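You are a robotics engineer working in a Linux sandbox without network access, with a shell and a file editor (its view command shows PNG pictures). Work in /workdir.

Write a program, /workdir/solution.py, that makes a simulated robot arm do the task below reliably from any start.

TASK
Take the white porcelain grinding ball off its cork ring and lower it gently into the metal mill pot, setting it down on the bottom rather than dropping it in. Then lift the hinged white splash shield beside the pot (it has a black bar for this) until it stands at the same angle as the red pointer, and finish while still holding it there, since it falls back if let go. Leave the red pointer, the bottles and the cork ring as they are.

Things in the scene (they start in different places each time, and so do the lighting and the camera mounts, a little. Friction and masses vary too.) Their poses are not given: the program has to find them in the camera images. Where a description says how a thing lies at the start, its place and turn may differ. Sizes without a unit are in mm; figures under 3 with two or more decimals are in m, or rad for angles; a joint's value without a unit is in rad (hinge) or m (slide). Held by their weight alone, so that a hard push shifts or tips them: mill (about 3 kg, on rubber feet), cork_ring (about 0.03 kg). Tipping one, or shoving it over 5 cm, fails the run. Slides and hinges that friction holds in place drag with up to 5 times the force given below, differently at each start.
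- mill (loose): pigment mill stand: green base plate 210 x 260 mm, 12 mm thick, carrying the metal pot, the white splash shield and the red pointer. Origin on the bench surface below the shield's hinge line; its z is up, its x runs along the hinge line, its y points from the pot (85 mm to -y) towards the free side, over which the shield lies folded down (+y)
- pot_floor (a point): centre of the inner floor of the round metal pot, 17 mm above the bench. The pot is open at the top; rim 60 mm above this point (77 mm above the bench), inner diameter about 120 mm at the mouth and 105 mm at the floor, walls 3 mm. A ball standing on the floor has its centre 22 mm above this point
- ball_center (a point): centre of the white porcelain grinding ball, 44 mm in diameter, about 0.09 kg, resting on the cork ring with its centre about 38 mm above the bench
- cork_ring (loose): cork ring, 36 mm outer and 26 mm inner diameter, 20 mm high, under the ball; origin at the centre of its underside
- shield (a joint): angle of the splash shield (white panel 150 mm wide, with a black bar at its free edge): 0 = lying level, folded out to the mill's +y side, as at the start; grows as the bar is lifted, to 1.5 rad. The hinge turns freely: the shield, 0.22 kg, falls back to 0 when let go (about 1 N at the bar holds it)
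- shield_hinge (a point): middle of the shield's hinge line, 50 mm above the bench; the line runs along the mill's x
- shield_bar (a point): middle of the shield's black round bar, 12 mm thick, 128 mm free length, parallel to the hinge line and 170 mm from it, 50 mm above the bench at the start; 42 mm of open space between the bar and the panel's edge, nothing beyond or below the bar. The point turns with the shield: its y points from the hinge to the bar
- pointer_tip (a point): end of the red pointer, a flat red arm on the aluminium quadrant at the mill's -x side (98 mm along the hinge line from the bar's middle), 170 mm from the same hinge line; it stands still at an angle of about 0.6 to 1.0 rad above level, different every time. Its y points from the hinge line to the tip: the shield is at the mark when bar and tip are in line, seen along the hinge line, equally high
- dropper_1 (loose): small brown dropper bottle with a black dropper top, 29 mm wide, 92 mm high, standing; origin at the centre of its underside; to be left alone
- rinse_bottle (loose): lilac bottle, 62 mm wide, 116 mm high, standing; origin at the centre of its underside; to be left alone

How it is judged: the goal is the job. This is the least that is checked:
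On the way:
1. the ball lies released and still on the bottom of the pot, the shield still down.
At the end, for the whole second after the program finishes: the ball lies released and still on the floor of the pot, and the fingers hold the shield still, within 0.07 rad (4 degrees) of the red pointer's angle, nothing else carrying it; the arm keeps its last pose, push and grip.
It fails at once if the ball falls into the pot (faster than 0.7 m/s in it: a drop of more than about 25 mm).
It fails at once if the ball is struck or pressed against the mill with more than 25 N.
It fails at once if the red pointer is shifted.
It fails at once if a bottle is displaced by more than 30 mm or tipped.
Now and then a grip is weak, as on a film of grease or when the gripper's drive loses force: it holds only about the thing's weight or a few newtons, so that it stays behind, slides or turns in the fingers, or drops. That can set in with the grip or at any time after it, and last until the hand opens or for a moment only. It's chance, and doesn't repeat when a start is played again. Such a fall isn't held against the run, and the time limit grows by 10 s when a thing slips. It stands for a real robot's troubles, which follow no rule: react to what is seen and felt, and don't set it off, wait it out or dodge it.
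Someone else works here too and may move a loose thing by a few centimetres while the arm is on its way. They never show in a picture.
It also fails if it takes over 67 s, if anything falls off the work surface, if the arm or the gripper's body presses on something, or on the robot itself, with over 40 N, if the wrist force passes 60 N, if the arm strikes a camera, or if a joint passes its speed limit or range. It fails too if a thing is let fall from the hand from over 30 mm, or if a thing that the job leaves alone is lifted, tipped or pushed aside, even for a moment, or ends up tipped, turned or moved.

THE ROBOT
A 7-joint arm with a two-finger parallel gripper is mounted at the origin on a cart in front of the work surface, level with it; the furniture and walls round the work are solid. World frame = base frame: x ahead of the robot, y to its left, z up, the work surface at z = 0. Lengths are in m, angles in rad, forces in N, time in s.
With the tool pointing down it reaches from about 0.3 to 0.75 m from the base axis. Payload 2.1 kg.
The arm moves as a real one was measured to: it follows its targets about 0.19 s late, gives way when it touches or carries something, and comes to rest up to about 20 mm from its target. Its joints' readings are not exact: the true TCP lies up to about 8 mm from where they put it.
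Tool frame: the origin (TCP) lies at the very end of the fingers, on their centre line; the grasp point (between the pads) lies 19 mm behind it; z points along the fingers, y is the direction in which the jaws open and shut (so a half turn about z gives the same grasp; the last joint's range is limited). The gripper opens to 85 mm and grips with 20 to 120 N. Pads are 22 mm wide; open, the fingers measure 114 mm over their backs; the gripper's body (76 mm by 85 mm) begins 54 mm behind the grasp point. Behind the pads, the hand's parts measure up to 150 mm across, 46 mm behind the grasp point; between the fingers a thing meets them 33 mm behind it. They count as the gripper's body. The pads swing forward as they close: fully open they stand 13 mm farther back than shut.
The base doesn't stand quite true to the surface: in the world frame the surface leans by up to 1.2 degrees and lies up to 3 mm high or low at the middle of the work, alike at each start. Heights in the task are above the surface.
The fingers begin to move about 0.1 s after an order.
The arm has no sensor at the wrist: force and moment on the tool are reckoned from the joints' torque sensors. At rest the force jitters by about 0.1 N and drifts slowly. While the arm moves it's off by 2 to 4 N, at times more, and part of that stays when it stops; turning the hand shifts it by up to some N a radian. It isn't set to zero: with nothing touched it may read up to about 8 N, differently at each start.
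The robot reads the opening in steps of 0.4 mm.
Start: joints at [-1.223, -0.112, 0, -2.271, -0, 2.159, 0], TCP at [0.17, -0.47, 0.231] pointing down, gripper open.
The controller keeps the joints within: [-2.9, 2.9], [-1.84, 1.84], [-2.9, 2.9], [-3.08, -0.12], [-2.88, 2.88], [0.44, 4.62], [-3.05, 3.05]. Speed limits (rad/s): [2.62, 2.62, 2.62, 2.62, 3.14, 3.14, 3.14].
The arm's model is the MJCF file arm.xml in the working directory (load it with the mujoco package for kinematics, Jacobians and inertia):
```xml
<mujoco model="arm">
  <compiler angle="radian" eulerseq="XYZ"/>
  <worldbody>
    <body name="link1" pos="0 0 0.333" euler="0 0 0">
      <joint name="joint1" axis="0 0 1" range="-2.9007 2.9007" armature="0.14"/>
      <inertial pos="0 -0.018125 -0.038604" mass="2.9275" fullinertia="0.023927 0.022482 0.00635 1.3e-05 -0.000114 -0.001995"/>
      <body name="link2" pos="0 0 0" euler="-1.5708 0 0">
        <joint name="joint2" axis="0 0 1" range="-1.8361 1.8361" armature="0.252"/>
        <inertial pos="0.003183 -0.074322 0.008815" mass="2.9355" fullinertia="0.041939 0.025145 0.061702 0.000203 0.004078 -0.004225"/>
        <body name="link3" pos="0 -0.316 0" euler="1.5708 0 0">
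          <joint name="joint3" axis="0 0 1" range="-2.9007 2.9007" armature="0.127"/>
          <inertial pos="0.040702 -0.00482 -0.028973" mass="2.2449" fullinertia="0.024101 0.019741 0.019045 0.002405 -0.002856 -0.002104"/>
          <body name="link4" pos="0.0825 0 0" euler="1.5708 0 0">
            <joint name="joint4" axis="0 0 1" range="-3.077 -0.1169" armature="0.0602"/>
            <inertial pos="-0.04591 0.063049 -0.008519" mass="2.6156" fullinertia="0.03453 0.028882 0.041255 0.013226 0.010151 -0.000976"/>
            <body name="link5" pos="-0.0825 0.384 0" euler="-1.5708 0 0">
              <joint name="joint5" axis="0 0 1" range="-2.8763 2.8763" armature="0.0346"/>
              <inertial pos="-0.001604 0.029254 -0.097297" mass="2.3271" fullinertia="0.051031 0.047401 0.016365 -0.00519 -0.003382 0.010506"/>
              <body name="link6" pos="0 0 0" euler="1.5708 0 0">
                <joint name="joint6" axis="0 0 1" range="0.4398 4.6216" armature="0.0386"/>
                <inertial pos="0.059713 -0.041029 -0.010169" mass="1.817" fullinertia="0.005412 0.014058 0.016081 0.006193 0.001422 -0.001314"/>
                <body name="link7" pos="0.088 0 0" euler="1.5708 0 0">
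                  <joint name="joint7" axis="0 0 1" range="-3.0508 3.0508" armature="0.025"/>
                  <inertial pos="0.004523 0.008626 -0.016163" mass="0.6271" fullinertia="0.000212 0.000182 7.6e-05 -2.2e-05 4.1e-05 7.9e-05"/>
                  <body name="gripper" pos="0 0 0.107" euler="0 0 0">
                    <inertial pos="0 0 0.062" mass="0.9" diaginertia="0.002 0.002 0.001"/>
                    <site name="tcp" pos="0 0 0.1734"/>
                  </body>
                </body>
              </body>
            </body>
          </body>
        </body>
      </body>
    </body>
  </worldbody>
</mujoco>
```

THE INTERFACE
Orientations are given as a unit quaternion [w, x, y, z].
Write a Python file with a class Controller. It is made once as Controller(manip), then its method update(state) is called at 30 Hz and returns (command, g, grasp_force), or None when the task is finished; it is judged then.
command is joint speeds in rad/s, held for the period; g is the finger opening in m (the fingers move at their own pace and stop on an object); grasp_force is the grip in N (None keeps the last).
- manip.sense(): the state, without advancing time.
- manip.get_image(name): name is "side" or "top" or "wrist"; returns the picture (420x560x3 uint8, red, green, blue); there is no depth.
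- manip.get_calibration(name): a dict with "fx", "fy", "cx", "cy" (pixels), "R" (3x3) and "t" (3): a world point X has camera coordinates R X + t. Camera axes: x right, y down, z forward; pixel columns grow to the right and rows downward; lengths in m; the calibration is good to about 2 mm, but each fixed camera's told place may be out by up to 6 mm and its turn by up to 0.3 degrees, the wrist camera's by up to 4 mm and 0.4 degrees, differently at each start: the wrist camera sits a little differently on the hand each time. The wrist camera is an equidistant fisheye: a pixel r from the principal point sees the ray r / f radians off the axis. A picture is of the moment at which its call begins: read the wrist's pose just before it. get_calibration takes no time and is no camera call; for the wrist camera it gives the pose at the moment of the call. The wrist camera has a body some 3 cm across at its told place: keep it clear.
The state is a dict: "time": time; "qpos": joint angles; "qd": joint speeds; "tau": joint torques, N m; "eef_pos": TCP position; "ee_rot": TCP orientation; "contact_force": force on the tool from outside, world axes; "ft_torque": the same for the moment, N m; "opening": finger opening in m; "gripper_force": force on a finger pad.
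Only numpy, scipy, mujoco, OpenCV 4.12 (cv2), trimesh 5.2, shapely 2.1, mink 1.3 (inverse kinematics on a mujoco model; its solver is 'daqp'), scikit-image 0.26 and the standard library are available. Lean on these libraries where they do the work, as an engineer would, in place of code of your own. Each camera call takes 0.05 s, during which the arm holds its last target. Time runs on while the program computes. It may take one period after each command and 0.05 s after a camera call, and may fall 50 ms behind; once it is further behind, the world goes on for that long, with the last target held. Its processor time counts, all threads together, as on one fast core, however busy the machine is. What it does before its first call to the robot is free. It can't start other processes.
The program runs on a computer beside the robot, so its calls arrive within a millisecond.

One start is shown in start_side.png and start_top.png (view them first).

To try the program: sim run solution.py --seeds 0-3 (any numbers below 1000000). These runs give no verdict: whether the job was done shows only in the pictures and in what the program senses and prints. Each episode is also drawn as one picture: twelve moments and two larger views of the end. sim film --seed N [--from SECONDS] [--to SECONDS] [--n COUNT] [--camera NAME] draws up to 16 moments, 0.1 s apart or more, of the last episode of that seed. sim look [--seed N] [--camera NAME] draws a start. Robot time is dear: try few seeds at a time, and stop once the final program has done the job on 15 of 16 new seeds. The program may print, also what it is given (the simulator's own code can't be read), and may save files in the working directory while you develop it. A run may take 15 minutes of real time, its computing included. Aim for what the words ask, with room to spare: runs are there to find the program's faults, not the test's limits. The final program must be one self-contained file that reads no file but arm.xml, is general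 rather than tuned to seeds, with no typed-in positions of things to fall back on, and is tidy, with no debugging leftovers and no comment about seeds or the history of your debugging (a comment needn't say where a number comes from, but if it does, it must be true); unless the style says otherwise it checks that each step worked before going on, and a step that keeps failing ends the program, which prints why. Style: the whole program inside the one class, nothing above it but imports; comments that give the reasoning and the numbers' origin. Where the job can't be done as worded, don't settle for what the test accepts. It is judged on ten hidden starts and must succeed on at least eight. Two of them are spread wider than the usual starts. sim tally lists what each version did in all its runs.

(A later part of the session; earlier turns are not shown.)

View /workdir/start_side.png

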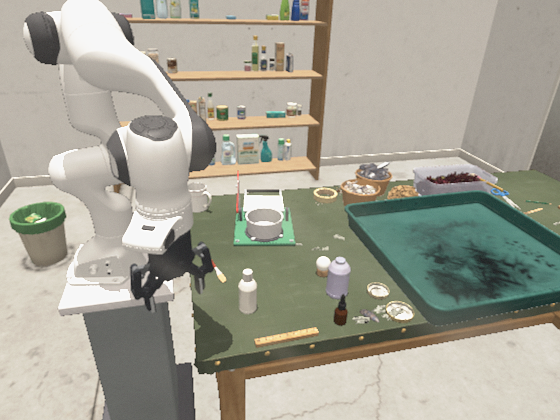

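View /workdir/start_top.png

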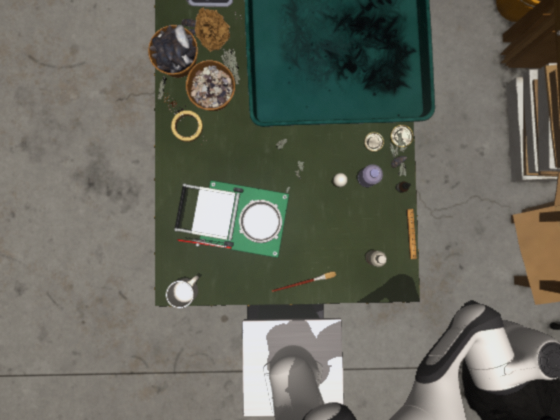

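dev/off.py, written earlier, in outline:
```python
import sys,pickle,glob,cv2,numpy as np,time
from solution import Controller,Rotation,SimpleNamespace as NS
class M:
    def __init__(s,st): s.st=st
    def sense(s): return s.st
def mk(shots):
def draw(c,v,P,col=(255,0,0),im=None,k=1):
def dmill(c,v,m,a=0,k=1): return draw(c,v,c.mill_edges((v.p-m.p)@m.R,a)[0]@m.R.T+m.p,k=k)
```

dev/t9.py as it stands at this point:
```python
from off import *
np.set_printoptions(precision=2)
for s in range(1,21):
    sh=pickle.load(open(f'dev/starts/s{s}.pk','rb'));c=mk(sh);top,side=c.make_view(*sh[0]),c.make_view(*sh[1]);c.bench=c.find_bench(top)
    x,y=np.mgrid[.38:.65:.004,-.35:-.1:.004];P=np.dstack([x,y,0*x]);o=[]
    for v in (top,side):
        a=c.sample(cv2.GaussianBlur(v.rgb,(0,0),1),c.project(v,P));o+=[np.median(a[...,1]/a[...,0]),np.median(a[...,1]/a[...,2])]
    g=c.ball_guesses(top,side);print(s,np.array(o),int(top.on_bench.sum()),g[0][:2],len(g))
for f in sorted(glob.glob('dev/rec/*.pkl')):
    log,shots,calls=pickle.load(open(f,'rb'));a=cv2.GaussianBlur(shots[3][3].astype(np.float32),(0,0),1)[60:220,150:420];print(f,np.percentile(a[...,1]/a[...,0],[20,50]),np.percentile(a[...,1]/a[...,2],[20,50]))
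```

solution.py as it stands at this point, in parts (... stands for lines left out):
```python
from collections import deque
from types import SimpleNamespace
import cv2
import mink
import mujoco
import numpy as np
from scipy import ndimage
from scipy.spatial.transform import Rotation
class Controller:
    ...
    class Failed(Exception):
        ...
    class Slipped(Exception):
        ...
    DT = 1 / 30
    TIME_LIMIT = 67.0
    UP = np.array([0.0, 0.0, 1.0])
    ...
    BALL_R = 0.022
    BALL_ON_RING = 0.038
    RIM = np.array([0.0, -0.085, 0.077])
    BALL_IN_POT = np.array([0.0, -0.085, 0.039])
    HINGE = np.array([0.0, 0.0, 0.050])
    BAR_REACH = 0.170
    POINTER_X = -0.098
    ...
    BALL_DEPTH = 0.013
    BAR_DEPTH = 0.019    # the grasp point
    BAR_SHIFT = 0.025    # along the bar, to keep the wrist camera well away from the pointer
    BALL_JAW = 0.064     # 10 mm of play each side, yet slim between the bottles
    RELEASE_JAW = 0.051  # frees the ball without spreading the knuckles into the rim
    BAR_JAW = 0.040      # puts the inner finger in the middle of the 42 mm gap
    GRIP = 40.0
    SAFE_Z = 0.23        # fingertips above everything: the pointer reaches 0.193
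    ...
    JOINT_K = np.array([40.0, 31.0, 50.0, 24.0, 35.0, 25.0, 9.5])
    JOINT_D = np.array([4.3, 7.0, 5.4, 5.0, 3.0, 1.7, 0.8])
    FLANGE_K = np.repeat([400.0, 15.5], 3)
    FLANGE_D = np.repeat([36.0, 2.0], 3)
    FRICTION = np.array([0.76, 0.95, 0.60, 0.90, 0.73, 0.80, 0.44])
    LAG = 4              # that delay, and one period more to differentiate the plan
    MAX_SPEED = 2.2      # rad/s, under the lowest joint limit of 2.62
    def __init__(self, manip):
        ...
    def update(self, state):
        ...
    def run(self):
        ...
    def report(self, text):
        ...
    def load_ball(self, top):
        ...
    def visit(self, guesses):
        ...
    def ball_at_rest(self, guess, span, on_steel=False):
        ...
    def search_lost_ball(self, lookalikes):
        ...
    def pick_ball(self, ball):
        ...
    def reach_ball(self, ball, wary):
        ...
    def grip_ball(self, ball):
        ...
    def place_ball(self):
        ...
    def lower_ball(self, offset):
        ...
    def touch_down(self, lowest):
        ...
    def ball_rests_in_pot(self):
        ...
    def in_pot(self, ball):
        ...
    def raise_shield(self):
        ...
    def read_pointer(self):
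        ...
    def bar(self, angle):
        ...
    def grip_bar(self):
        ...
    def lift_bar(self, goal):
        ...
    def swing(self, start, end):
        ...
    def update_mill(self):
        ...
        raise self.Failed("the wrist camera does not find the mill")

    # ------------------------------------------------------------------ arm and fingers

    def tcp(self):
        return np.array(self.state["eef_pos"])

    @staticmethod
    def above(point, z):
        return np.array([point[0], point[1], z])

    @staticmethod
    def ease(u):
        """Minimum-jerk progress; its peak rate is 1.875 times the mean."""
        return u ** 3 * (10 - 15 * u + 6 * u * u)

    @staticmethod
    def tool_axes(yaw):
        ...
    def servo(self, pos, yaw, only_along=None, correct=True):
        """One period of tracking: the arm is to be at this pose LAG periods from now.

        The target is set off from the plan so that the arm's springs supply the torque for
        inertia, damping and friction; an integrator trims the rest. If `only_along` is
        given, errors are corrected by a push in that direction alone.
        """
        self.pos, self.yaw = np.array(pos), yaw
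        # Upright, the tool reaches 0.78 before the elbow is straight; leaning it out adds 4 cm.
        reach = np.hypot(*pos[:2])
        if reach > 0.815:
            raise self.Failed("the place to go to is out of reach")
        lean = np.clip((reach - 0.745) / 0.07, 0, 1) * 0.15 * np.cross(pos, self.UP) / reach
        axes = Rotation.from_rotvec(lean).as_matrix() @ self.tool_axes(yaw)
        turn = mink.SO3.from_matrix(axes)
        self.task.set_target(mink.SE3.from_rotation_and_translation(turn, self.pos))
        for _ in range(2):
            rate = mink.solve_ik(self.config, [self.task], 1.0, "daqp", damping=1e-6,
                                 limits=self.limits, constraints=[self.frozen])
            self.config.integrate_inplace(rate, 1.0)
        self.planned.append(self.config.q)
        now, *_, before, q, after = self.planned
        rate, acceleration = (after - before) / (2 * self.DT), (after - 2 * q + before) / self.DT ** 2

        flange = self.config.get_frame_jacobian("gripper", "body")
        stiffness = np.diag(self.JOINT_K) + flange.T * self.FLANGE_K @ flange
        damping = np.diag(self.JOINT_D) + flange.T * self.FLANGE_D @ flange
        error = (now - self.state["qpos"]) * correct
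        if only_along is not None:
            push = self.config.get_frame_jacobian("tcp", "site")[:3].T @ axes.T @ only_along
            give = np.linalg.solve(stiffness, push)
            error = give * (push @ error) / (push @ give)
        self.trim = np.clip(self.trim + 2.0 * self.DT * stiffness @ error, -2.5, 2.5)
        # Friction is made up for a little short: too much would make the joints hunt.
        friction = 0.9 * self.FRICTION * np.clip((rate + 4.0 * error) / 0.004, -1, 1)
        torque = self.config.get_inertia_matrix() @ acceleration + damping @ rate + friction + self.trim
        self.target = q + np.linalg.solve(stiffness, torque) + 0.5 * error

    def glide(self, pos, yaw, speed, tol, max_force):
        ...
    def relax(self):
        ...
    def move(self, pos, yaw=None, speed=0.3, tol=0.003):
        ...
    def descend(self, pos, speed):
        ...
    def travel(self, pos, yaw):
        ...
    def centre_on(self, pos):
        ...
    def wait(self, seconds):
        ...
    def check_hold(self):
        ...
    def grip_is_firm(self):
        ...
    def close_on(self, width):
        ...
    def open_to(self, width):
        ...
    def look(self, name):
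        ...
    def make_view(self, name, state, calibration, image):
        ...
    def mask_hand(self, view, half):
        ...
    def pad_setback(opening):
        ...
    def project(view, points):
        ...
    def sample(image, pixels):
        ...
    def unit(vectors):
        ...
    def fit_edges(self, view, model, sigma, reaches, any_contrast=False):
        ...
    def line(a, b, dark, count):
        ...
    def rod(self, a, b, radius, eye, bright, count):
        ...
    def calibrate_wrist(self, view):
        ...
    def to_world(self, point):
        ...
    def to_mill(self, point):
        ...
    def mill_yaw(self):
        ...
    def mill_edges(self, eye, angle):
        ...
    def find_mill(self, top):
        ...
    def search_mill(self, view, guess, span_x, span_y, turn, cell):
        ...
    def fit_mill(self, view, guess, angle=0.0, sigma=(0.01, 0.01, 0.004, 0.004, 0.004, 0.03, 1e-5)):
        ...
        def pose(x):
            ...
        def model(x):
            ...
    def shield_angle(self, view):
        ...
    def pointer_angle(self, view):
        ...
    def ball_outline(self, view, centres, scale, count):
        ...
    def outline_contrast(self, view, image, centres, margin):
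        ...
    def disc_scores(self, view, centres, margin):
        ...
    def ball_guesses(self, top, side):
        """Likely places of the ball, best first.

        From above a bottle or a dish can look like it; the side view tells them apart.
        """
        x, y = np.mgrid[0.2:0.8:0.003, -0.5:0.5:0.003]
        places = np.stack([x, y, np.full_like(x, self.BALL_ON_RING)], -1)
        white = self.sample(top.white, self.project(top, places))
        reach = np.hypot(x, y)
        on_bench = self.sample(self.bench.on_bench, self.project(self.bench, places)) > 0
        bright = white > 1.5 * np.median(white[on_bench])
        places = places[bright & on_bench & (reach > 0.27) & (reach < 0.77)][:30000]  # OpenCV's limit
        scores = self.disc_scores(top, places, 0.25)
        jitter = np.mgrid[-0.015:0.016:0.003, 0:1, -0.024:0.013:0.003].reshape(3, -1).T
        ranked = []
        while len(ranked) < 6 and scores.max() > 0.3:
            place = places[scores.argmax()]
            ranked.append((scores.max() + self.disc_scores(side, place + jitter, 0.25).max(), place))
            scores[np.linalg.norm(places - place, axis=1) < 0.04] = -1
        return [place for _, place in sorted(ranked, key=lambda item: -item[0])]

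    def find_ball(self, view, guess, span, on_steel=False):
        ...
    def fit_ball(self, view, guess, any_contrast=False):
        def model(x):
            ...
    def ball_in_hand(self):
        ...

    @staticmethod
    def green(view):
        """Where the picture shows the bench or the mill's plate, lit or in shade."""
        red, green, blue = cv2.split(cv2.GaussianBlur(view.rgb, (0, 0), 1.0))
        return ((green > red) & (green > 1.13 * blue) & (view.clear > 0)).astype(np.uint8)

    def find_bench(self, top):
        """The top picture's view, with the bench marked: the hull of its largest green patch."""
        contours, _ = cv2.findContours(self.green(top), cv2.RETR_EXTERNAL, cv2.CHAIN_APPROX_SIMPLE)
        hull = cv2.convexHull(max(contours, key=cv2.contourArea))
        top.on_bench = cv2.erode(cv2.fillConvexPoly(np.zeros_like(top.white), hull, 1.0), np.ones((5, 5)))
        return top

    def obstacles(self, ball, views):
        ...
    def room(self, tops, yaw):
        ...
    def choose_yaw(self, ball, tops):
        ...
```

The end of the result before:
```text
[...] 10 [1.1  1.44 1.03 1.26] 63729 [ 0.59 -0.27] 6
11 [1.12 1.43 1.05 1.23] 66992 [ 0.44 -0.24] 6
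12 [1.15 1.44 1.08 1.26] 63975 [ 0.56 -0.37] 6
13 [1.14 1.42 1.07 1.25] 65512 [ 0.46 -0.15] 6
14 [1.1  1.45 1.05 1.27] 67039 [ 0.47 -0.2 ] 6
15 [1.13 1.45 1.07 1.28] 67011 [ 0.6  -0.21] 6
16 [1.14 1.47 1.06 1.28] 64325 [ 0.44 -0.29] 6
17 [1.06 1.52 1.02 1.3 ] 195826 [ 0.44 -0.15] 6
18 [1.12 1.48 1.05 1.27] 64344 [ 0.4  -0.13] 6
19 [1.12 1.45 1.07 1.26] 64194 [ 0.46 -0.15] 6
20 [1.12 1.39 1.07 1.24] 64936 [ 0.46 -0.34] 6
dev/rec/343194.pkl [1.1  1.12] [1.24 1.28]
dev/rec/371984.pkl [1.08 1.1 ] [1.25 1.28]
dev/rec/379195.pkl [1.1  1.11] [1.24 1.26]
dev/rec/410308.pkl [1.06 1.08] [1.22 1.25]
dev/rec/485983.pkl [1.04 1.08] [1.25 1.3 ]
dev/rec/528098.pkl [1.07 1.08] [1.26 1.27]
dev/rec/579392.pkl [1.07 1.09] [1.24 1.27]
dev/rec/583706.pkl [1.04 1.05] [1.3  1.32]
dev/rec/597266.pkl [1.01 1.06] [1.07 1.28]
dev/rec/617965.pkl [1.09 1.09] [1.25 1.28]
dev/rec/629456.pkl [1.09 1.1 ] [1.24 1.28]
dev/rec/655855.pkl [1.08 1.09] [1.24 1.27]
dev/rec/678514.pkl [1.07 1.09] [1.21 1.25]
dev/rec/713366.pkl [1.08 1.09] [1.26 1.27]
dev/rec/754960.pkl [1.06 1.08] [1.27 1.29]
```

```bash
cd /workdir; python - <<'E'
s=open('solution.py').read()
def B(a,b,new):
    global s
    i=s.index(a);j=s.index(b,i) if b else len(s);s=s[:i]+new+s[j:]
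B("    @staticmethod\n    def green","    def find_bench",'''    def green(self, view):
        """Where the picture shows the bench or the mill's plate, lit or in shade.

        The light's colour varies, so green is judged against the bench in the same picture,
        which fills most of the arm's reach. Grey lies about (0.1, 0.25) below it in hue.
        """
        log = np.log(cv2.GaussianBlur(view.rgb, (0, 0), 1.0) + 3)
        hue = np.dstack([log[..., 1] - log[..., 0], log[..., 1] - log[..., 2]])
        x, y = np.mgrid[0.3:0.7:0.01, -0.35:0.35:0.01]
        pixels = self.project(view, np.dstack([x, y, 0 * x]))
        bench = np.median(self.sample(hue, pixels)[self.sample(view.clear, pixels) > 0.99], axis=0)
        return ((hue > bench - [0.07, 0.11]).all(2) & (view.clear > 0)).astype(np.uint8)

''')
open('solution.py','w').write(s)
E
cat > dev/t9.py <<'E'
from off import *
o=[]
for s in range(1,21):
    sh=pickle.load(open(f'dev/starts/s{s}.pk','rb'));c=mk(sh);top,side=c.make_view(*sh[0]),c.make_view(*sh[1]);c.bench=c.find_bench(top)
    g=c.ball_guesses(top,side);print(s,int(top.on_bench.sum()),g[0][:2]*1e3,end=' | ')
    if s in (1,14,17,20): im=sh[0][3][...,::-1].copy();im[c.green(top)>0]=(0,160,0);im[top.on_bench==0]//=3;o.append(im)
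for f in sorted(glob.glob('dev/rec/*.pkl')):
    log,shots,calls=pickle.load(open(f,'rb'));c=mk(shots);c.bench=c.find_bench(c.make_view(*shots[1]));c.mill=c.find_mill(c.bench);c.yaw=-np.pi/2;r=[]
    for k in calls:
        if k[0]=='yaw':
            T=c.obstacles(k[2],[c.make_view(*shots[i]) for i in k[1]]);y=c.choose_yaw(k[2],T);r.append((round(np.degrees(y)),round(c.room(T,y)*1e3)));last=k[1][0]
    print(f,r);im=shots[last][3][...,::-1].copy();im[c.green(c.make_view(*shots[last]))>0]=(0,160,0);o.append(im)
tile([cv2.resize(i,None,fx=.6,fy=.6) for i in o],5)
E
python dev/t9.py
```

View /workdir/dev/m.png

```text
1 64290 [ 575. -134.] | 2 63033 [ 560. -266.] | 3 63242 [ 401. -164.] | 4 65915 [ 482. -146.] | 5 63012 [ 485. -167.] | 6 63068 [ 584. -227.] | 7 64698 [ 458. -113.] | 8 63720 [ 482. -284.] | 9 63104 [ 623. -116.] | 10 62861 [ 593. -272.] | 11 65771 [ 440. -242.] | 12 62582 [ 557. -368.] | 13 64421 [ 458. -146.] | 14 65799 [ 470. -197.] | 15 65574 [ 599. -212.] | 16 62757 [ 443. -293.] | 17 65204 [ 440. -152.] | 18 62531 [ 401. -131.] | 19 62845 [ 458. -152.] | 20 63760 [ 464. -341.] | dev/rec/343194.pkl [(-82, 25), (-75, 25)]
dev/rec/371984.pkl [(-90, 25), (-105, 25)]
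dev/rec/379195.pkl [(-22, 18), (-30, 17)]
dev/rec/410308.pkl [(-90, 19), (-90, 19)]
dev/rec/485983.pkl [(-105, 14), (-128, 20)]
dev/rec/528098.pkl [(-142, 25), (-22, 25), (-90, 25), (-98, 25)]
dev/rec/579392.pkl [(0, 19), (-45, 25), (-90, 25), (-90, 25)]
dev/rec/583706.pkl [(-90, 25), (-90, 25)]
dev/rec/597266.pkl [(-60, 14), (-53, 13)]
dev/rec/617965.pkl [(-90, 25), (-90, 25)]
dev/rec/629456.pkl [(-90, 25), (-90, 25)]
dev/rec/655855.pkl [(-90, 25), (-98, 25), (-90, 25), (-90, 25)]
dev/rec/678514.pkl [(-142, 14), (-150, 10)]
dev/rec/713366.pkl [(-105, 24), (-105, 23)]
dev/rec/754960.pkl [(-90, 25), (-90, 25)]
```

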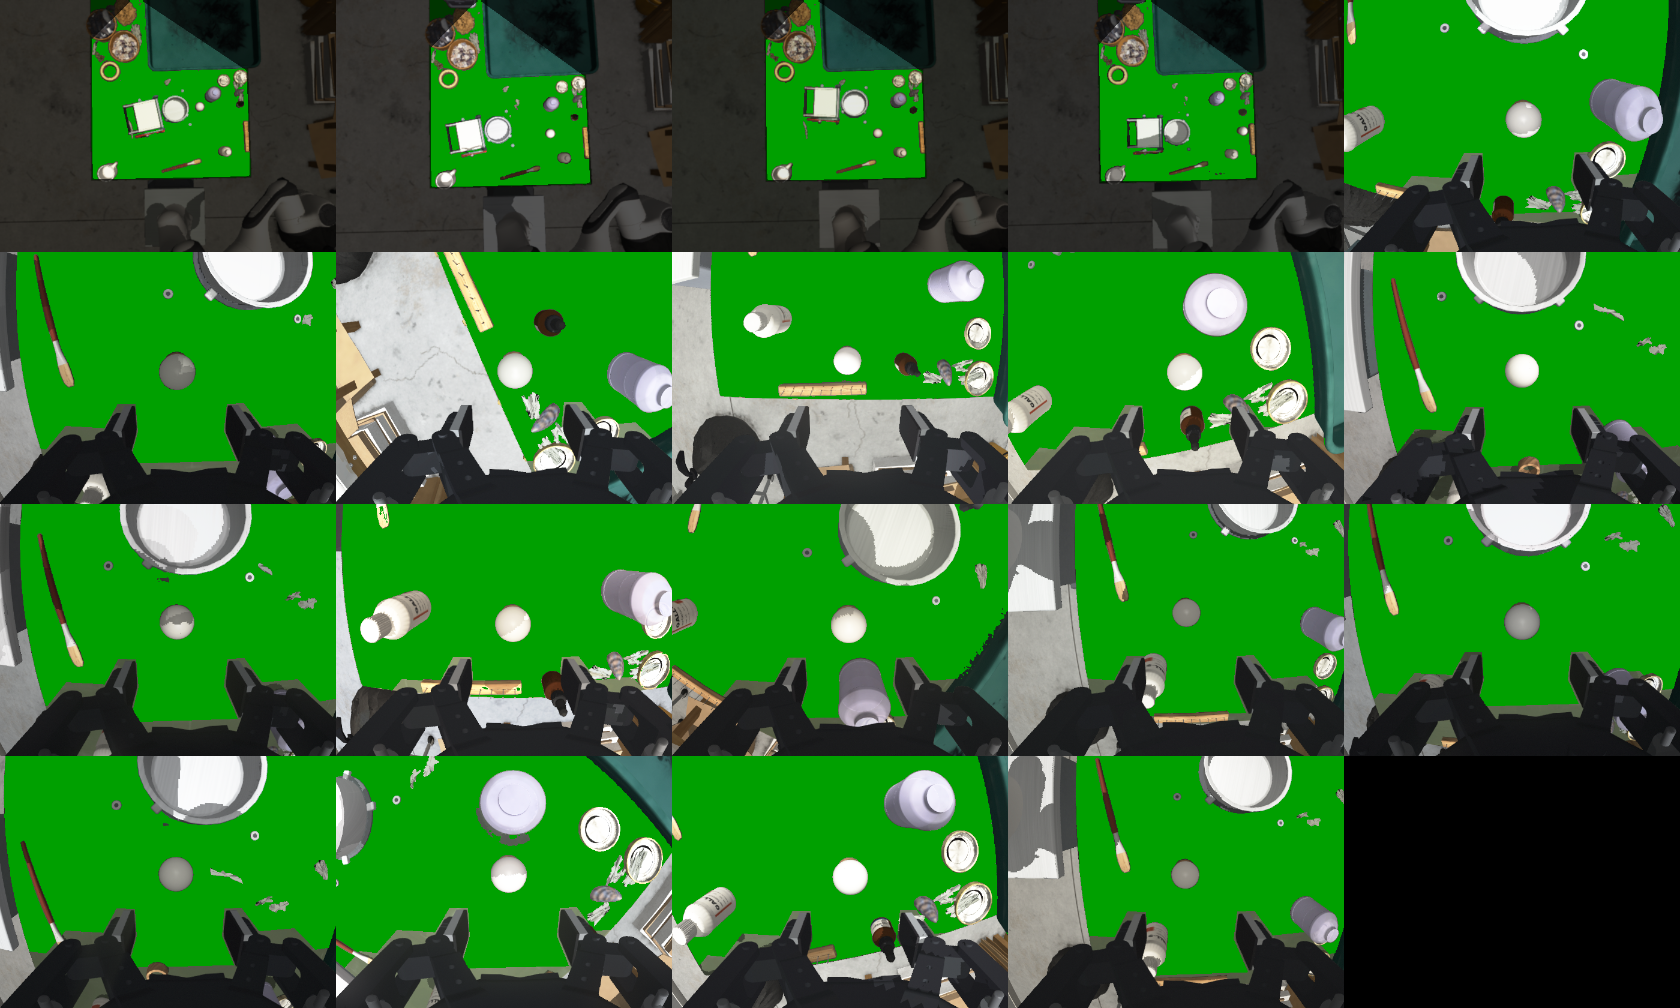

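```bash
cd /workdir; sed -i 's/self.project(self.bench, places)) > 0$/self.project(self.bench, places * [1, 1, 0])) > 0/' solution.py; sed -n 1,520p solution.py; cat solution.py dev/wrap.py | sed 's/(reach - 0.745) \/ 0.07, 0, 1)/(reach - 0.62) \/ 0.07, 0, 1)/' > dev/dbg4.py; sim run dev/dbg4.py --seeds 19 | tail -22
```

```text
from collections import deque
from types import SimpleNamespace

import cv2
import mink
import mujoco
import numpy as np
from scipy import ndimage
from scipy.spatial.transform import Rotation


class Controller:
    """Sets the grinding ball down in the pot, then holds the shield at the pointer's angle.

    The fixed cameras only say roughly where to look. Every contact is aimed with the wrist
    camera from close by, so that the errors of the joint readings cancel. The job is one
    generator, which yields once per control period. The tool points down; at yaw 0
    its jaws move along y and its camera is on the robot's side.
    """

    class Failed(Exception):
        """The job cannot go on."""

    class Slipped(Exception):
        """The fingers have lost what they held."""

    DT = 1 / 30
    TIME_LIMIT = 67.0
    UP = np.array([0.0, 0.0, 1.0])

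    # Sizes from the task; points are in the mill's frame.
    BALL_R = 0.022
    BALL_ON_RING = 0.038
    RIM = np.array([0.0, -0.085, 0.077])
    BALL_IN_POT = np.array([0.0, -0.085, 0.039])
    HINGE = np.array([0.0, 0.0, 0.050])
    BAR_REACH = 0.170
    POINTER_X = -0.098

    # The ball is held near the fingertips, this far behind the TCP: in the pot that keeps the
    # knuckles, which are nearly as wide as its mouth, at or above the rim.
    BALL_DEPTH = 0.013
    BAR_DEPTH = 0.019    # the grasp point
    BAR_SHIFT = 0.025    # along the bar, to keep the wrist camera well away from the pointer
    BALL_JAW = 0.064     # 10 mm of play each side, yet slim between the bottles
    RELEASE_JAW = 0.051  # frees the ball without spreading the knuckles into the rim
    BAR_JAW = 0.040      # puts the inner finger in the middle of the 42 mm gap
    GRIP = 40.0
    SAFE_Z = 0.23        # fingertips above everything: the pointer reaches 0.193

    # The arm as fitted to logged motions: springs and dampers in the joints and at the flange
    # pull it towards its target, about three periods late, against dry friction (N m).
    JOINT_K = np.array([40.0, 31.0, 50.0, 24.0, 35.0, 25.0, 9.5])
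    JOINT_D = np.array([4.3, 7.0, 5.4, 5.0, 3.0, 1.7, 0.8])
    FLANGE_K = np.repeat([400.0, 15.5], 3)
    FLANGE_D = np.repeat([36.0, 2.0], 3)
    FRICTION = np.array([0.76, 0.95, 0.60, 0.90, 0.73, 0.80, 0.44])
    LAG = 4              # that delay, and one period more to differentiate the plan
    MAX_SPEED = 2.2      # rad/s, under the lowest joint limit of 2.62

    def __init__(self, manip):
        self.manip = manip
        self.config = mink.Configuration(mujoco.MjModel.from_xml_path("arm.xml"))
        self.task = mink.FrameTask("tcp", "site", position_cost=1.0, orientation_cost=0.3)
        # Joints 3 and 5 are not needed to point down; left still, they add no stick-slip.
        self.frozen = mink.DofFreezingTask(self.config.model, [2, 4])
        self.limits = [mink.ConfigurationLimit(self.config.model)]

        self.state = manip.sense()
        q = np.array(self.state["qpos"])
        self.config.update(q)
        self.planned = deque([q] * (self.LAG + 1), maxlen=self.LAG + 1)
        self.target, self.sent = q.copy(), q.copy()
        self.trim = np.zeros(7)
        self.pos = self.tcp()
        x_axis = Rotation.from_quat(self.state["ee_rot"], scalar_first=True).apply([1, 0, 0])
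        self.yaw = np.arctan2(x_axis[1], x_axis[0])
        self.home = (self.pos.copy(), self.yaw)
        self.jaw = 0.085
        self.held = None     # width of the thing in the fingers
        self.mount = None    # the wrist camera's corrected pose on the hand
        self.bench = self.mill = None
        self.job = self.run()

    def update(self, state):
        self.state = state
        try:
            # Slips may earn a run more time, but not without end.
            if state["time"] > self.TIME_LIMIT + 20:
                raise self.Failed("out of time")
            next(self.job)
        except StopIteration:
            return None
        except self.Failed as reason:
            print(f"Stopped at {state['time']:.1f} s: {reason}")
            return None
        speed = np.clip((self.target - self.sent) / self.DT, -self.MAX_SPEED, self.MAX_SPEED)
        self.sent += speed * self.DT
        return speed, self.jaw, self.GRIP

    # ------------------------------------------------------------------ the job

    def run(self):
        self.calibrate_wrist(self.look("wrist"))
        top = self.look("top")
        self.bench, self.mill = self.find_bench(top), self.find_mill(top)
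        yield from self.load_ball(top)
        yield from self.raise_shield()

    def report(self, text):
        print(f"{self.state['time']:5.1f} s  {text}")

    def load_ball(self, top):
        """Get the ball to rest in the pot, fetching it again if it slips away."""
        guesses = self.ball_guesses(top, self.look("side"))
        lookalikes = []
        for _ in range(4):
            ball = yield from self.visit(guesses[:2])
            if ball is None:
                lookalikes += guesses[:2]
            else:
                lookalikes += [place for place in guesses if np.linalg.norm(place - ball) > 0.08]
                try:
                    yield from self.pick_ball(ball)
                    yield from self.place_ball()
                except self.Slipped:
                    self.report("the ball got away")
                    self.held, self.jaw = None, max(self.jaw, self.RELEASE_JAW)
                    yield from self.move(self.above(self.pos, max(self.pos[2], 0.14)))
            near_pot = np.linalg.norm((self.pos - self.to_world(self.RIM))[:2]) < 0.08
            if (near_pot or ball is None) and (yield from self.ball_rests_in_pot()):
                self.report("the ball rests in the pot")
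                return
            if not guesses:
                raise self.Failed("the ball is neither in the pot nor in sight on the bench")
            guesses = yield from self.search_lost_ball(lookalikes)
        raise self.Failed("the ball did not get into the pot in four tries")

    def visit(self, guesses):
        """Hover over the guesses in turn; return the ball once the wrist camera confirms it."""
        self.jaw = self.BALL_JAW
        for guess in guesses:
            yield from self.travel(self.above(guess, self.SAFE_Z), -np.pi / 2)
            ball = yield from self.ball_at_rest(guess, 0.08)
            if ball is not None:
                return ball
        return None

    def ball_at_rest(self, guess, span, on_steel=False):
        """Watch the ball until it lies still; None if it is not near the guess."""
        last, misses = None, 0
        while misses < 2:
            ball = self.find_ball(self.look("wrist"), guess, span, on_steel)
            if ball is None:
                misses += 1
            elif last is not None and np.linalg.norm((ball - last)[:2]) < 0.001:
                return ball
            elif not on_steel:
                guess = ball
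            last = ball
            yield from self.wait(0.25)
        return None

    def search_lost_ball(self, lookalikes):
        """Clear the top camera's view, and wait until the best guess stops rolling."""
        yield from self.travel(*self.home)
        last = None
        for _ in range(12):
            guesses = [place for place in self.ball_guesses(self.look("top"), self.look("side"))
                       if all(np.linalg.norm(place - other) > 0.015 for other in lookalikes)]
            if not guesses or (last and np.linalg.norm(guesses[0] - last[0]) < 0.005):
                break
            last = guesses
            yield from self.wait(0.2)
        return guesses

    def pick_ball(self, ball):
        for attempt in range(5):
            seen = yield from self.reach_ball(ball, wary=attempt == 0)
            if seen is not None and (yield from self.grip_ball(seen)):
                return
            yield from self.move(self.above(self.pos, 0.15))
            yield from self.move(self.above(ball, self.SAFE_Z))
            ball = yield from self.ball_at_rest(ball, 0.08)
            if ball is None:
                raise self.Slipped
        raise self.Failed("could not get hold of the ball in five tries")

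    def reach_ball(self, ball, wary):
        """From above, put the open fingers round the ball, looking again at every stop.

        Returns the ball's place, or None if something has moved or is in the way.
        """
        # A second picture, from 11 cm aside, tells tall things from flat ones.
        overhead = self.look("wrist")
        aside = self.unit(self.above(ball, 0.0)) * (-0.11 if np.hypot(*ball[:2]) > 0.42 else 0.11)
        yield from self.move(self.above(ball + aside, self.SAFE_Z), speed=0.45, tol=0.01)
        tops = self.obstacles(ball, [overhead, self.look("wrist")])
        yaw = self.choose_yaw(ball, tops)
        if self.room(tops, yaw) < -0.005:  # obstacles are drawn about that much too large
            self.report("no room for the fingers round the ball")
            return None
        yield from self.move(self.above(ball, 0.15), yaw)  # still above the bottles

        # A bottle may have been moved meanwhile. This quick check can give a false alarm, so
        # it only sends the hand up once for a proper look.
        view = self.look("wrist")
        if wary and self.room(self.obstacles(ball, [view, self.look("side")]), yaw) < 0.003:
            self.report("something may have come close to the ball")
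            return None
        for height in (0.040, -self.BALL_DEPTH, None):
            seen = self.find_ball(view, ball, 0.012)
            if seen is None or np.linalg.norm((seen - ball)[:2]) > 0.008:
                self.report("the ball is not where it was")
                return None
            ball = seen
            if height is not None:
                if not (yield from self.descend(ball + height * self.UP, 0.12)):
                    return None
                view = self.look("wrist")
        # Closing off centre would drag the ball, and the light cork ring with it.
        yield from self.centre_on(ball - self.BALL_DEPTH * self.UP)
        return ball

    def grip_ball(self, ball):
        """Close, lift a little and see that the ball came along; if not, put it back."""
        for _ in range(3):
            seat = self.pos.copy()
            if (yield from self.close_on(2 * self.BALL_R)):
                before = self.ball_in_hand()
                yield from self.move(seat + 0.008 * self.UP, speed=0.03, tol=0.002)
                after = self.ball_in_hand()
                slid = 0.0 if before is None or after is None else max(before[2] - after[2], 0.0)
                if slid < 0.002 and self.grip_is_firm():
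                    self.held = 2 * self.BALL_R
                    return True
                yield from self.descend(seat + min(slid, 0.008) * self.UP, 0.03)
            self.report("the grip on the ball did not hold")
            yield from self.open_to(self.BALL_JAW)
            seen = self.find_ball(self.look("wrist"), ball, 0.012)
            if seen is None or np.linalg.norm(seen - ball) > 0.004:
                break
            yield from self.centre_on(seen - self.BALL_DEPTH * self.UP)
        return False

    def place_ball(self):
        # At 0.145 the ball clears bottles and pot; from beyond the hinge it must clear the pointer.
        height = 0.145 if self.to_mill(self.pos)[1] < -0.06 else self.SAFE_Z
        yield from self.move(self.above(self.pos, height), speed=0.2, tol=0.01)
        yield from self.move(self.above(self.to_world(self.RIM), height), self.mill_yaw() - np.pi / 2,
                             speed=0.25)
        for _ in range(4):
            yield from self.update_mill()
            offset = self.ball_in_hand()
            if offset is None:
                self.check_hold()
                offset = self.BALL_DEPTH * self.UP
            rest = self.to_world(self.BALL_IN_POT) - offset
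            if np.linalg.norm((rest - self.pos)[:2]) > 0.008:
                yield from self.move(self.above(rest, self.pos[2]), self.mill_yaw() - np.pi / 2)
            if (yield from self.lower_ball(offset)):
                self.held = None
                yield from self.open_to(self.RELEASE_JAW)
                yield from self.move(self.above(self.pos, 0.13), speed=0.15, tol=0.005)
                return
            self.report("the ball did not meet the pot's floor where expected")
            yield from self.move(self.above(self.pos, 0.145), speed=0.1)
        raise self.Failed("could not set the ball down on the pot's floor in four tries")

    def lower_ball(self, offset):
        """Lower the ball, held at `offset` from the TCP; say whether it stands on the floor."""
        # It waits 15 mm above the rim while the pot's place is checked once more.
        if not (yield from self.descend(self.to_world(self.BALL_IN_POT) - offset + 0.075 * self.UP, 0.1)):
            return False
        yield from self.update_mill()
        rest = self.to_world(self.BALL_IN_POT) - offset
        if np.linalg.norm((rest - self.pos)[:2]) > 0.006:
            return False
        # It creeps the last 14 mm: the ball cannot have slid further than that in the fingers.
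        if not (yield from self.descend(rest + 0.014 * self.UP, 0.08)):
            return False
        yield from self.touch_down(rest[2] - 0.009)
        # Whatever stopped the hand, let go only if the ball itself is down.
        seen = self.ball_in_hand()
        ball = self.tcp() + (offset if seen is None else seen)
        return abs(self.to_mill(ball)[2] - self.BALL_IN_POT[2]) < 0.007

    def touch_down(self, lowest):
        """Creep down at 15 mm/s until something pushes back, then take the push off again.

        A ball in a weak grip slides up instead of pushing; `lowest` ends the creep then.
        """
        zero = self.state["contact_force"][2]
        trim, start = self.trim.copy(), self.pos.copy()
        for step in range(1, 66):
            self.servo(start - 0.015 * step * self.DT * self.UP, self.yaw)
            yield
            self.check_hold()
            # 5 N is above the force reading's error in motion and far below the 25 N allowed.
            # In free motion the arm is 2 mm behind its plan; 3 mm show that it has stopped.
            z = self.tcp()[2]
            if z < lowest or (self.state["contact_force"][2] - zero > 5.0 and z - self.pos[2] > 0.003):
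                break
        self.trim = trim
        yield from self.relax()

    def ball_rests_in_pot(self):
        """From above the pot, watch until the ball lies still on its floor."""
        self.jaw = 0.085
        for height in (0.13, self.SAFE_Z):  # the second view is in case the light is awkward
            over = self.above(self.to_world(self.RIM), height)
            if np.linalg.norm((over - self.pos)[:2]) > 0.08:
                yield from self.travel(self.above(over, self.SAFE_Z), self.mill_yaw() - np.pi / 2)
            yield from self.move(over, self.mill_yaw() - np.pi / 2, tol=0.005)
            yield from self.update_mill()
            ball = yield from self.ball_at_rest(self.to_world(self.BALL_IN_POT), 0.035, on_steel=True)
            if ball is not None and self.in_pot(ball):
                return True
        return False

    def in_pot(self, ball):
        offset = self.to_mill(ball) - self.BALL_IN_POT
        return np.hypot(*offset[:2]) < 0.04 and abs(offset[2]) < 0.012

    def raise_shield(self):
        angle = yield from self.read_pointer()
        for _ in range(4):
            try:
                if (yield from self.grip_bar()) and (yield from self.lift_bar(angle)):
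                    return
            except self.Slipped:
                self.report("the bar slipped out of the fingers")
            self.held = None
            yield from self.open_to(self.BAR_JAW)
            yield from self.move(self.above(self.pos, max(self.pos[2], 0.12)), tol=0.005)
        raise self.Failed("could not bring the shield to the pointer in four tries")

    def read_pointer(self):
        """Read the pointer from beside its plane, until two views agree."""
        readings = []
        for x, y in ((0.03, -0.02), (0.06, 0.02), (0.03, 0.03), (0.0, -0.02)):
            yield from self.travel(self.to_world([x, y, self.SAFE_Z + 0.01]),
                                   self.mill_yaw() - np.pi / 2)
            view = yield from self.update_mill()
            angle = self.pointer_angle(view)
            if angle is None:
                continue
            for other in readings:
                if abs(angle - other) < 0.02:
                    self.report(f"the pointer stands at {(angle + other) / 2:.3f} rad")
                    return (angle + other) / 2
            readings.append(angle)
        raise self.Failed(f"could not read the pointer (readings: {readings})")

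    def bar(self, angle):
        """Where the shield's bar is gripped, when it stands at this angle."""
        reach = self.BAR_REACH * np.array([0.0, np.cos(angle), np.sin(angle)])
        return self.to_world(self.HINGE + reach + [self.BAR_SHIFT, 0.0, 0.0])

    def grip_bar(self):
        self.jaw = self.BAR_JAW
        if self.pos[2] > 0.2:
            yield from self.travel(self.above(self.bar(0), self.SAFE_Z), self.mill_yaw())
        for height in (0.10, 0.03):
            yield from self.update_mill()
            if np.linalg.norm((self.bar(0) - self.pos)[:2]) > 0.008:
                yield from self.move(self.above(self.bar(0), self.pos[2]), self.mill_yaw())
            if not (yield from self.descend(self.bar(0) + height * self.UP, 0.2)):
                return False
        yield from self.update_mill()
        if np.linalg.norm((self.bar(0) - self.pos)[:2]) > 0.008:
            self.report("the mill is not where it was")
            return False
        if not (yield from self.descend(self.bar(0) - self.BAR_DEPTH * self.UP, 0.1)):
            return False
        if not (yield from self.close_on(0.012)):
            self.report("the fingers did not close on the bar")
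            return False
        self.held = 0.012
        return True

    def lift_bar(self, goal):
        """Swing the shield up, correcting by what the camera sees; or lay it down again.

        The hand stays upright and the round bar turns between the pads.
        """
        yield from self.swing(0.0, goal)
        last = np.inf
        for _ in range(8):
            yield from self.wait(0.3)
            angle = self.shield_angle(self.look("wrist"))
            depth = (self.bar(angle) - self.tcp())[2]
            # A new grip takes some 15 s; with less time left, a shield that stays put will do.
            if not (depth > 0.008 and self.grip_is_firm()) and self.state["time"] < self.TIME_LIMIT - 17:
                break
            if abs(angle - goal) > 0.01:
                yield from self.swing(angle, goal)
            elif abs(angle - last) < 0.004:
                self.report(f"the shield is held at {angle:.3f} rad")
                return True
            last = angle
        self.report("the shield is not held safely at the mark; laying it down to grip again")
        yield from self.swing(angle, 0.0)
        return False

    def swing(self, start, end):
        """Carry the bar along its arc, leaving every other direction to the hinge."""
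        offset = self.pos - self.bar(start)
        steps = int((0.6 + 2.6 * abs(end - start)) / self.DT)
        for step in range(1, steps + 12):
            angle = start + (end - start) * self.ease(min(step / steps, 1.0))
            tangent = self.mill.R @ [0.0, -np.sin(angle), np.cos(angle)]
            self.servo(self.bar(angle) + offset, self.yaw, only_along=tangent)
            yield
            self.check_hold()

    def update_mill(self):
        """Fit the mill anew in a wrist picture, since it may have been moved."""
        for span, turn in ((0.06, 0.2), (0.10, 0.4), (0.10, 0.4)):
            view = self.look("wrist")
            mill, _, support = self.fit_mill(view, self.search_mill(view, self.mill, span, span, turn, 0.002))
            if support > 0.45:
                self.mill = mill
                return view
            yield from self.wait(0.3)
        raise self.Failed("the wrist camera does not find the mill")

    # ------------------------------------------------------------------ arm and fingers

    def tcp(self):
        return np.array(self.state["eef_pos"])

    @staticmethod
    def above(point, z):
        return np.array([point[0], point[1], z])

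    @staticmethod
    def ease(u):
        """Minimum-jerk progress; its peak rate is 1.875 times the mean."""
        return u ** 3 * (10 - 15 * u + 6 * u * u)

    @staticmethod
    def tool_axes(yaw):
        return Rotation.from_euler("z", yaw).as_matrix() @ np.diag([1.0, -1.0, -1.0])

    def servo(self, pos, yaw, only_along=None, correct=True):
        """One period of tracking: the arm is to be at this pose LAG periods from now.

        The target is set off from the plan so that the arm's springs supply the torque for
        inertia, damping and friction; an integrator trims the rest. If `only_along` is
        given, errors are corrected by a push in that direction alone.
        """
        self.pos, self.yaw = np.array(pos), yaw
        # Upright, the tool reaches 0.78 before the elbow is straight; leaning it out adds 4 cm.
        reach = np.hypot(*pos[:2])
        if reach > 0.815:
            raise self.Failed("the place to go to is out of reach")
        lean = np.clip((reach - 0.745) / 0.07, 0, 1) * 0.15 * np.cross(pos, self.UP) / reach
        axes = Rotation.from_rotvec(lean).as_matrix() @ self.tool_axes(yaw)
        turn = mink.SO3.from_matrix(axes)
        self.task.set_target(mink.SE3.from_rotation_and_translation(turn, self.pos))
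        for _ in range(2):
            rate = mink.solve_ik(self.config, [self.task], 1.0, "daqp", damping=1e-6,
                                 limits=self.limits, constraints=[self.frozen])
            self.config.integrate_inplace(rate, 1.0)
        self.planned.append(self.config.q)
        now, *_, before, q, after = self.planned
        rate, acceleration = (after - before) / (2 * self.DT), (after - 2 * q + before) / self.DT ** 2

        flange = self.config.get_frame_jacobian("gripper", "body")
        stiffness = np.diag(self.JOINT_K) + flange.T * self.FLANGE_K @ flange
        damping = np.diag(self.JOINT_D) + flange.T * self.FLANGE_D @ flange
        error = (now - self.state["qpos"]) * correct
        if only_along is not None:
            push = self.config.get_frame_jacobian("tcp", "site")[:3].T @ axes.T @ only_along
            give = np.linalg.solve(stiffness, push)
            error = give * (push @ error) / (push @ give)
        self.trim = np.clip(self.trim + 2.0 * self.DT * stiffness @ error, -2.5, 2.5)
        # Friction is made up for a little short: too much would make the joints hunt.
        friction = 0.9 * self.FRICTION * np.clip((rate + 4.0 * error) / 0.004, -1, 1)
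        torque = self.config.get_inertia_matrix() @ acceleration + damping @ rate + friction + self.trim
        self.target = q + np.linalg.solve(stiffness, torque) + 0.5 * error

    def glide(self, pos, yaw, speed, tol, max_force):
        """Go in a straight line at this peak speed, and settle to within `tol` if possible.

        Stops short and returns False if the force on the hand changes by over `max_force`.
        """
        start, start_yaw = self.pos, self.yaw
        distance, turn = np.linalg.norm(pos - start), abs(yaw - start_yaw)
        # The root keeps the acceleration under 1.2 m/s^2; the hand turns at up to 1.7 rad/s.
        duration = max(1.875 * distance / speed, 2.2 * np.sqrt(distance), 1.1 * turn, 0.1)
        steps = int(duration / self.DT)
        zero, trim = np.array(self.state["contact_force"]), self.trim.copy()
        for step in range(1, steps + 30):
            u = self.ease(min(step / steps, 1.0))
            self.servo(start + u * (pos - start), start_yaw + u * (yaw - start_yaw))
            yield
            self.check_hold()
            if np.linalg.norm(self.state["contact_force"] - zero) > max_force:
                self.trim = trim
                yield from self.relax()
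                return False
            if step >= steps + self.LAG and np.linalg.norm(self.tcp() - pos) < tol \
                    and np.abs(self.state["qd"]).max() < 0.03:
                break
        return True

    def relax(self):
        """Drop the plan and stay where the arm is, without pushing."""
        here = self.tcp()
        for _ in range(self.LAG + 1):  # fills the whole plan with this pose
            self.servo(here, self.yaw, correct=False)
        for _ in range(self.LAG + 1):
            yield

    def move(self, pos, yaw=None, speed=0.3, tol=0.003):
        """A move through free space."""
        if not (yield from self.glide(pos, self.yaw if yaw is None else yaw, speed, tol, 22.0)):
            raise self.Failed("the hand ran into something")
       [19.2] ball 18 [515.8 143.1  39. ] 1.0
       [19.5] ball 19 [515.8 143.1  39.2] 1.0
     19.5 s  the ball rests in the pot
       [21.0] mill 20 [532.7 225.9   3.4] [ -0.   -0.1 -12. ] 0.0 0.93
       [21.0] pointer 0.873
       [21.8] mill 21 [532.6 226.6   3.7] [  0.1  -0.1 -11.9] 0.0 0.93
       [21.8] pointer 0.867
     21.8 s  the pointer stands at 0.870 rad
       [23.7] mill 22 [529.  227.3   4.8] [  0.3  -0.1 -12. ] 0.0 0.89
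       [24.5] mill 23 [528.3 228.    4.8] [  0.6  -0.2 -11.9] 0.0 0.92
       [25.4] mill 24 [527.8 228.6   5.1] [  0.7  -0.2 -11.7] 0.0 0.96
       [26.4] close err [-0.2  0.2 -0.2]
       [30.9] kin angle 0.844 depth 14.9 39 [-2.8 -1.5 -0.3]
       [30.9] mill 25 [529.2 228.1   6.7] [  0.8  -0.2 -12. ] 0.854 0.7
       [32.3] kin angle 0.859 depth 14.8 39 [-2.6  0.7 -0.5]
       [32.3] mill 26 [529.2 228.    6.7] [  0.8  -0.2 -12. ] 0.868 0.7
       [32.6] kin angle 0.859 depth 14.8 39 [-2.8  0.5 -0.5]
       [32.6] mill 27 [529.2 228.    6.7] [  0.8  -0.2 -12. ] 0.868 0.71
     32.6 s  the shield is held at 0.868 rad
    rec 655855
seed 19 drawn, picture: /workdir/pics/film_47_19.png
1 run
```

```bash
cd /workdir; python - <<'E'
s=open('solution.py').read()
def R(a,b):
    global s
    assert s.count(a)==1,(s.count(a),a)
    s=s.replace(a,b)
R("self.held, self.jaw = None, max(self.jaw, self.RELEASE_JAW)","self.held = None")
R('''        for span, turn in ((0.06, 0.2), (0.10, 0.4), (0.10, 0.4)):
''','''        # A true fit has about 0.8 of its outline on edges; with less, the search is widened.
        for span, turn, needed in ((0.06, 0.2, 0.7), (0.10, 0.45, 0.6), (0.10, 0.45, 0.5)):
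''')
R("if support > 0.45:","if support > needed:")
R('''The tool points down; at yaw 0
    its jaws move along y and its camera is on the robot's side.''','''The tool points down; at yaw 0 its jaws
    move along y and its camera is on the robot's side.''')
R("        self.trim = np.zeros(7)\n","        self.trim = np.zeros(7)  # the integrator's torque\n")
R("        self.pos = self.tcp()\n        x_axis","        self.pos = self.tcp()    # with self.yaw, the pose last asked for\n        x_axis")
R("self.jaw = 0.085\n        self.held = None     #","self.jaw = 0.085\n        self.held = None         #")
R("self.mount = None    #","self.mount = None        #")
R('''            if offset is None:
                self.check_hold()
                offset =''','''            if offset is None:  # not seen, but the fingers still feel it
                offset =''')
R('''        self.trim = np.clip(self.trim + 2.0''','''        # The gains were chosen on a simulation of the fitted arm, where they settle within 1 mm.
        self.trim = np.clip(self.trim + 2.0''')
R("they settle within 1 mm.","it settles to about 1 mm.")
open('solution.py','w').write(s)
E
cat > dev/t10.py <<'E'
from off import *
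import multiprocessing as mp
def one(f):
    r=np.random.default_rng(0);log,shots,calls=pickle.load(open(f,'rb'));c=mk(shots);bad=[];n=0;nb=0;bb=0;c.wait=lambda t:[]
    for k in calls:
        if k[0]=='mill' and len(k[4])==1 and n<16:
            v=c.make_view(*shots[k[1]]);c.look=lambda n:v
            for i in range(2):
                a=r.uniform(0,6.3);d=r.uniform(.02,.075);c.mill=NS(R=k[2].R@Rotation.from_euler('z',r.uniform(-.3,.3)).as_matrix(),p=k[2].p+[d*np.cos(a),d*np.sin(a),0]);n+=1
                try: list(c.update_mill());e=max(np.linalg.norm(c.to_world(P)-k[2].R@P-k[2].p) for P in ([c.RIM] if shots[k[1]][1]['opening']>.0415 else [[0,.17,.05]]))
                except c.Failed: e=9
                if e>.002: bad.append((k[1],round(e*1e3,1)))
    k=[k for k in calls if k[0]=='ball'][0];v=c.make_view(*shots[k[1]])
    for i in range(10):
        b=c.find_ball(v,np.r_[k[2][:2]+r.uniform(-.06,.06,2),.038],.08);bb+=b is None or np.linalg.norm(b-k[2])>.003
    return f,n,bad,bb
for x in mp.Pool(4).map(one,sorted(glob.glob('dev/rec/*.pkl'))): print(x)
E
OMP_NUM_THREADS=1 python dev/t10.py
```

```text
('dev/rec/343194.pkl', 16, [], np.int64(0))
('dev/rec/371984.pkl', 16, [], np.int64(0))
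('dev/rec/379195.pkl', 16, [], np.int64(0))
('dev/rec/410308.pkl', 16, [], np.int64(0))
('dev/rec/485983.pkl', 16, [], np.int64(0))
('dev/rec/528098.pkl', 16, [], np.int64(0))
('dev/rec/579392.pkl', 16, [], np.int64(0))
('dev/rec/583706.pkl', 16, [], np.int64(0))
('dev/rec/597266.pkl', 16, [], np.int64(0))
('dev/rec/617965.pkl', 14, [], np.int64(0))
('dev/rec/629456.pkl', 16, [], np.int64(0))
('dev/rec/655855.pkl', 16, [], np.int64(0))
('dev/rec/678514.pkl', 16, [], np.int64(0))
('dev/rec/713366.pkl', 16, [], np.int64(0))
('dev/rec/754960.pkl', 0, [], np.int64(0))
```

```bash
cd /workdir; sim run solution.py --seeds 101-108
```

```bash
cd /workdir; cat > dev/t11.py <<'E'
from off import *
for f in sorted(glob.glob('dev/rec/*.pkl')):
    log,shots,calls=pickle.load(open(f,'rb'));c=mk(shots);i=[n for n,k in enumerate(calls) if k[0]=='hand']
    if not i: continue
    k0=calls[i[0]-1];b=k0[2];last=[n for n in i if n<[m for m,k in enumerate(calls) if k[0]=='mill'][0] and np.linalg.norm(calls[n][2]-b)<.015][-1];out=[]
    for k in (k0,calls[last]):
        v=c.make_view(*shots[k[1]]);a=np.pi+np.radians([-30,-15,0,15,30]);D=np.c_[np.cos(a),np.sin(a),0*a]@v.tool.T;r=np.arange(.008,.03,.0001)
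        p=c.sample(v.rgb,c.project(v,b-[0,0,.036]+D[:,None]*r[:,None]));cork=p[...,0]>1.15*p[...,1];out.append([r[np.nonzero(x)[0].max()]*1e3 if x.any() else np.nan for x in cork])
    print(f,np.array(out[0]),np.diff(out,axis=0)[0])
E
python dev/t11.py
```

```text
seed 101: ran (33.12 s, 0.18 s of it while the program computed)
  peaks (forces smoothed over 0.04 s; joint_speed as a share of its limit): {'wrist_N': 4.42, 'joint_speed': 0.48}
  printed:
     18.7 s  the ball rests in the pot
     20.9 s  the pointer stands at 0.868 rad
     31.8 s  the shield is held at 0.864 rad
seed 102: ran (33.22 s, 0.18 s of it while the program computed)
  peaks (forces smoothed over 0.04 s; joint_speed as a share of its limit): {'wrist_N': 4.55, 'joint_speed': 0.47}
  printed:
     18.8 s  the ball rests in the pot
     21.0 s  the pointer stands at 0.847 rad
     31.9 s  the shield is held at 0.853 rad
seed 103: ran (32.58 s, 0.2 s of it while the program computed)
  peaks (forces smoothed over 0.04 s; joint_speed as a share of its limit): {'wrist_N': 3.69, 'joint_speed': 0.57}
  printed:
     19.2 s  the ball rests in the pot
     21.4 s  the pointer stands at 0.981 rad
     31.2 s  the shield is held at 0.972 rad
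seed 104: ran (33.02 s, 0.23 s of it while the program computed)
  peaks (forces smoothed over 0.04 s; joint_speed as a share of its limit): {'wrist_N': 4.18, 'joint_speed': 0.47}
  printed:
     18.4 s  the ball rests in the pot
     20.6 s  the pointer stands at 0.929 rad
     31.7 s  the shield is held at 0.935 rad
seed 105: ran (35.25 s, 0.28 s of it while the program computed)
  peaks (forces smoothed over 0.04 s; joint_speed as a share of its limit): {'wrist_N': 6.24, 'joint_speed': 0.55}
  printed:
     20.9 s  the ball rests in the pot
     23.1 s  the pointer stands at 0.851 rad
     33.9 s  the shield is held at 0.847 rad
seed 106: ran (35.92 s, 0.2 s of it while the program computed)
  peaks (forces smoothed over 0.04 s; joint_speed as a share of its limit): {'wrist_N': 5.24, 'joint_speed': 0.46}
  printed:
      4.6 s  something may have come close to the ball
     21.7 s  the ball rests in the pot
     23.9 s  the pointer stands at 0.812 rad
     34.6 s  the shield is held at 0.810 rad
seed 107: ran (32.47 s, 0.17 s of it while the program computed)
  peaks (forces smoothed over 0.04 s; joint_speed as a share of its limit): {'wrist_N': 5.58, 'joint_speed': 0.56}
  printed:
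     18.6 s  the ball rests in the pot
     20.8 s  the pointer stands at 0.646 rad
     31.1 s  the shield is held at 0.643 rad
seed 108: ran (37.57 s, 0.18 s of it while the program computed)
  peaks (forces smoothed over 0.04 s; joint_speed as a share of its limit): {'wrist_N': 4.51, 'joint_speed': 0.48}
  printed:
      4.5 s  something may have come close to the ball
     23.1 s  the ball rests in the pot
     25.3 s  the pointer stands at 0.895 rad
     36.2 s  the shield is held at 0.901 rad
seed 101 drawn, picture: /workdir/pics/film_55_101.png
seed 102 drawn, picture: /workdir/pics/film_55_102.png
seed 103 drawn, picture: /workdir/pics/film_55_103.png
seed 104 drawn, picture: /workdir/pics/film_55_104.png
seed 105 drawn, picture: /workdir/pics/film_55_105.png
seed 106 drawn, picture: /workdir/pics/film_55_106.png
seed 107 drawn, picture: /workdir/pics/film_55_107.png
seed 108 drawn, picture: /workdir/pics/film_55_108.png
8 run
```

```text
dev/rec/343194.pkl [17.9 17.7 17.7 17.8 17.6] [-0.2 -0.2 -0.2 -0.2 -0.2]
dev/rec/371984.pkl [17.7 17.8 18.  17.8 18. ] [-0.4 -0.2 -0.1 -0.1  0. ]
dev/rec/379195.pkl [17.8 17.7 18.  17.8 17.7] [ 0.1 -0.1 -0.1 -0.1 -0.3]
dev/rec/410308.pkl [18.1 17.8 18.  17.9 17.6] [-0.2 -0.2 -0.3 -0.2 -0.1]
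dev/rec/485983.pkl [17.9 18.  17.9 17.8 18. ] [-0.3 -0.2 -0.2 -0.1  0.1]
dev/rec/528098.pkl [18.  18.1 18.  18.1 17.9] [-0.2 -0.2 -0.2  0.   0. ]
dev/rec/579392.pkl [17.4 17.8 17.7 17.7 18. ] [ 0.2  0.   0.1 -0.2 -0.2]
dev/rec/583706.pkl [18.1 17.9 18.  18.3 17.9] [-0.4 -0.4 -0.3 -0.4  0. ]
dev/rec/597266.pkl [17.8 17.9 18.2 18.  18. ] [-0.1 -0.6 -0.8 -0.8 -1. ]
dev/rec/617965.pkl [18.  18.  18.3 17.9 17.9] [-0.3 -0.2 -0.1  0.   0.2]
dev/rec/629456.pkl [17.9 18.  17.8 18.  17.9] [-0.2 -0.2 -0.2 -0.1 -0.2]
dev/rec/655855.pkl [18.  18.2 18.1 18.2 18.2] [-0.2 -0.3 -0.2 -0.1 -0.1]
dev/rec/678514.pkl [18.  17.8 17.6 17.9 17.5] [-0.5 -0.4  0.1  0.2  0.6]
dev/rec/713366.pkl [17.9 18.3 18.  18.  18.1] [-0.5 -0.5 -0.2  0.2  0.1]
```

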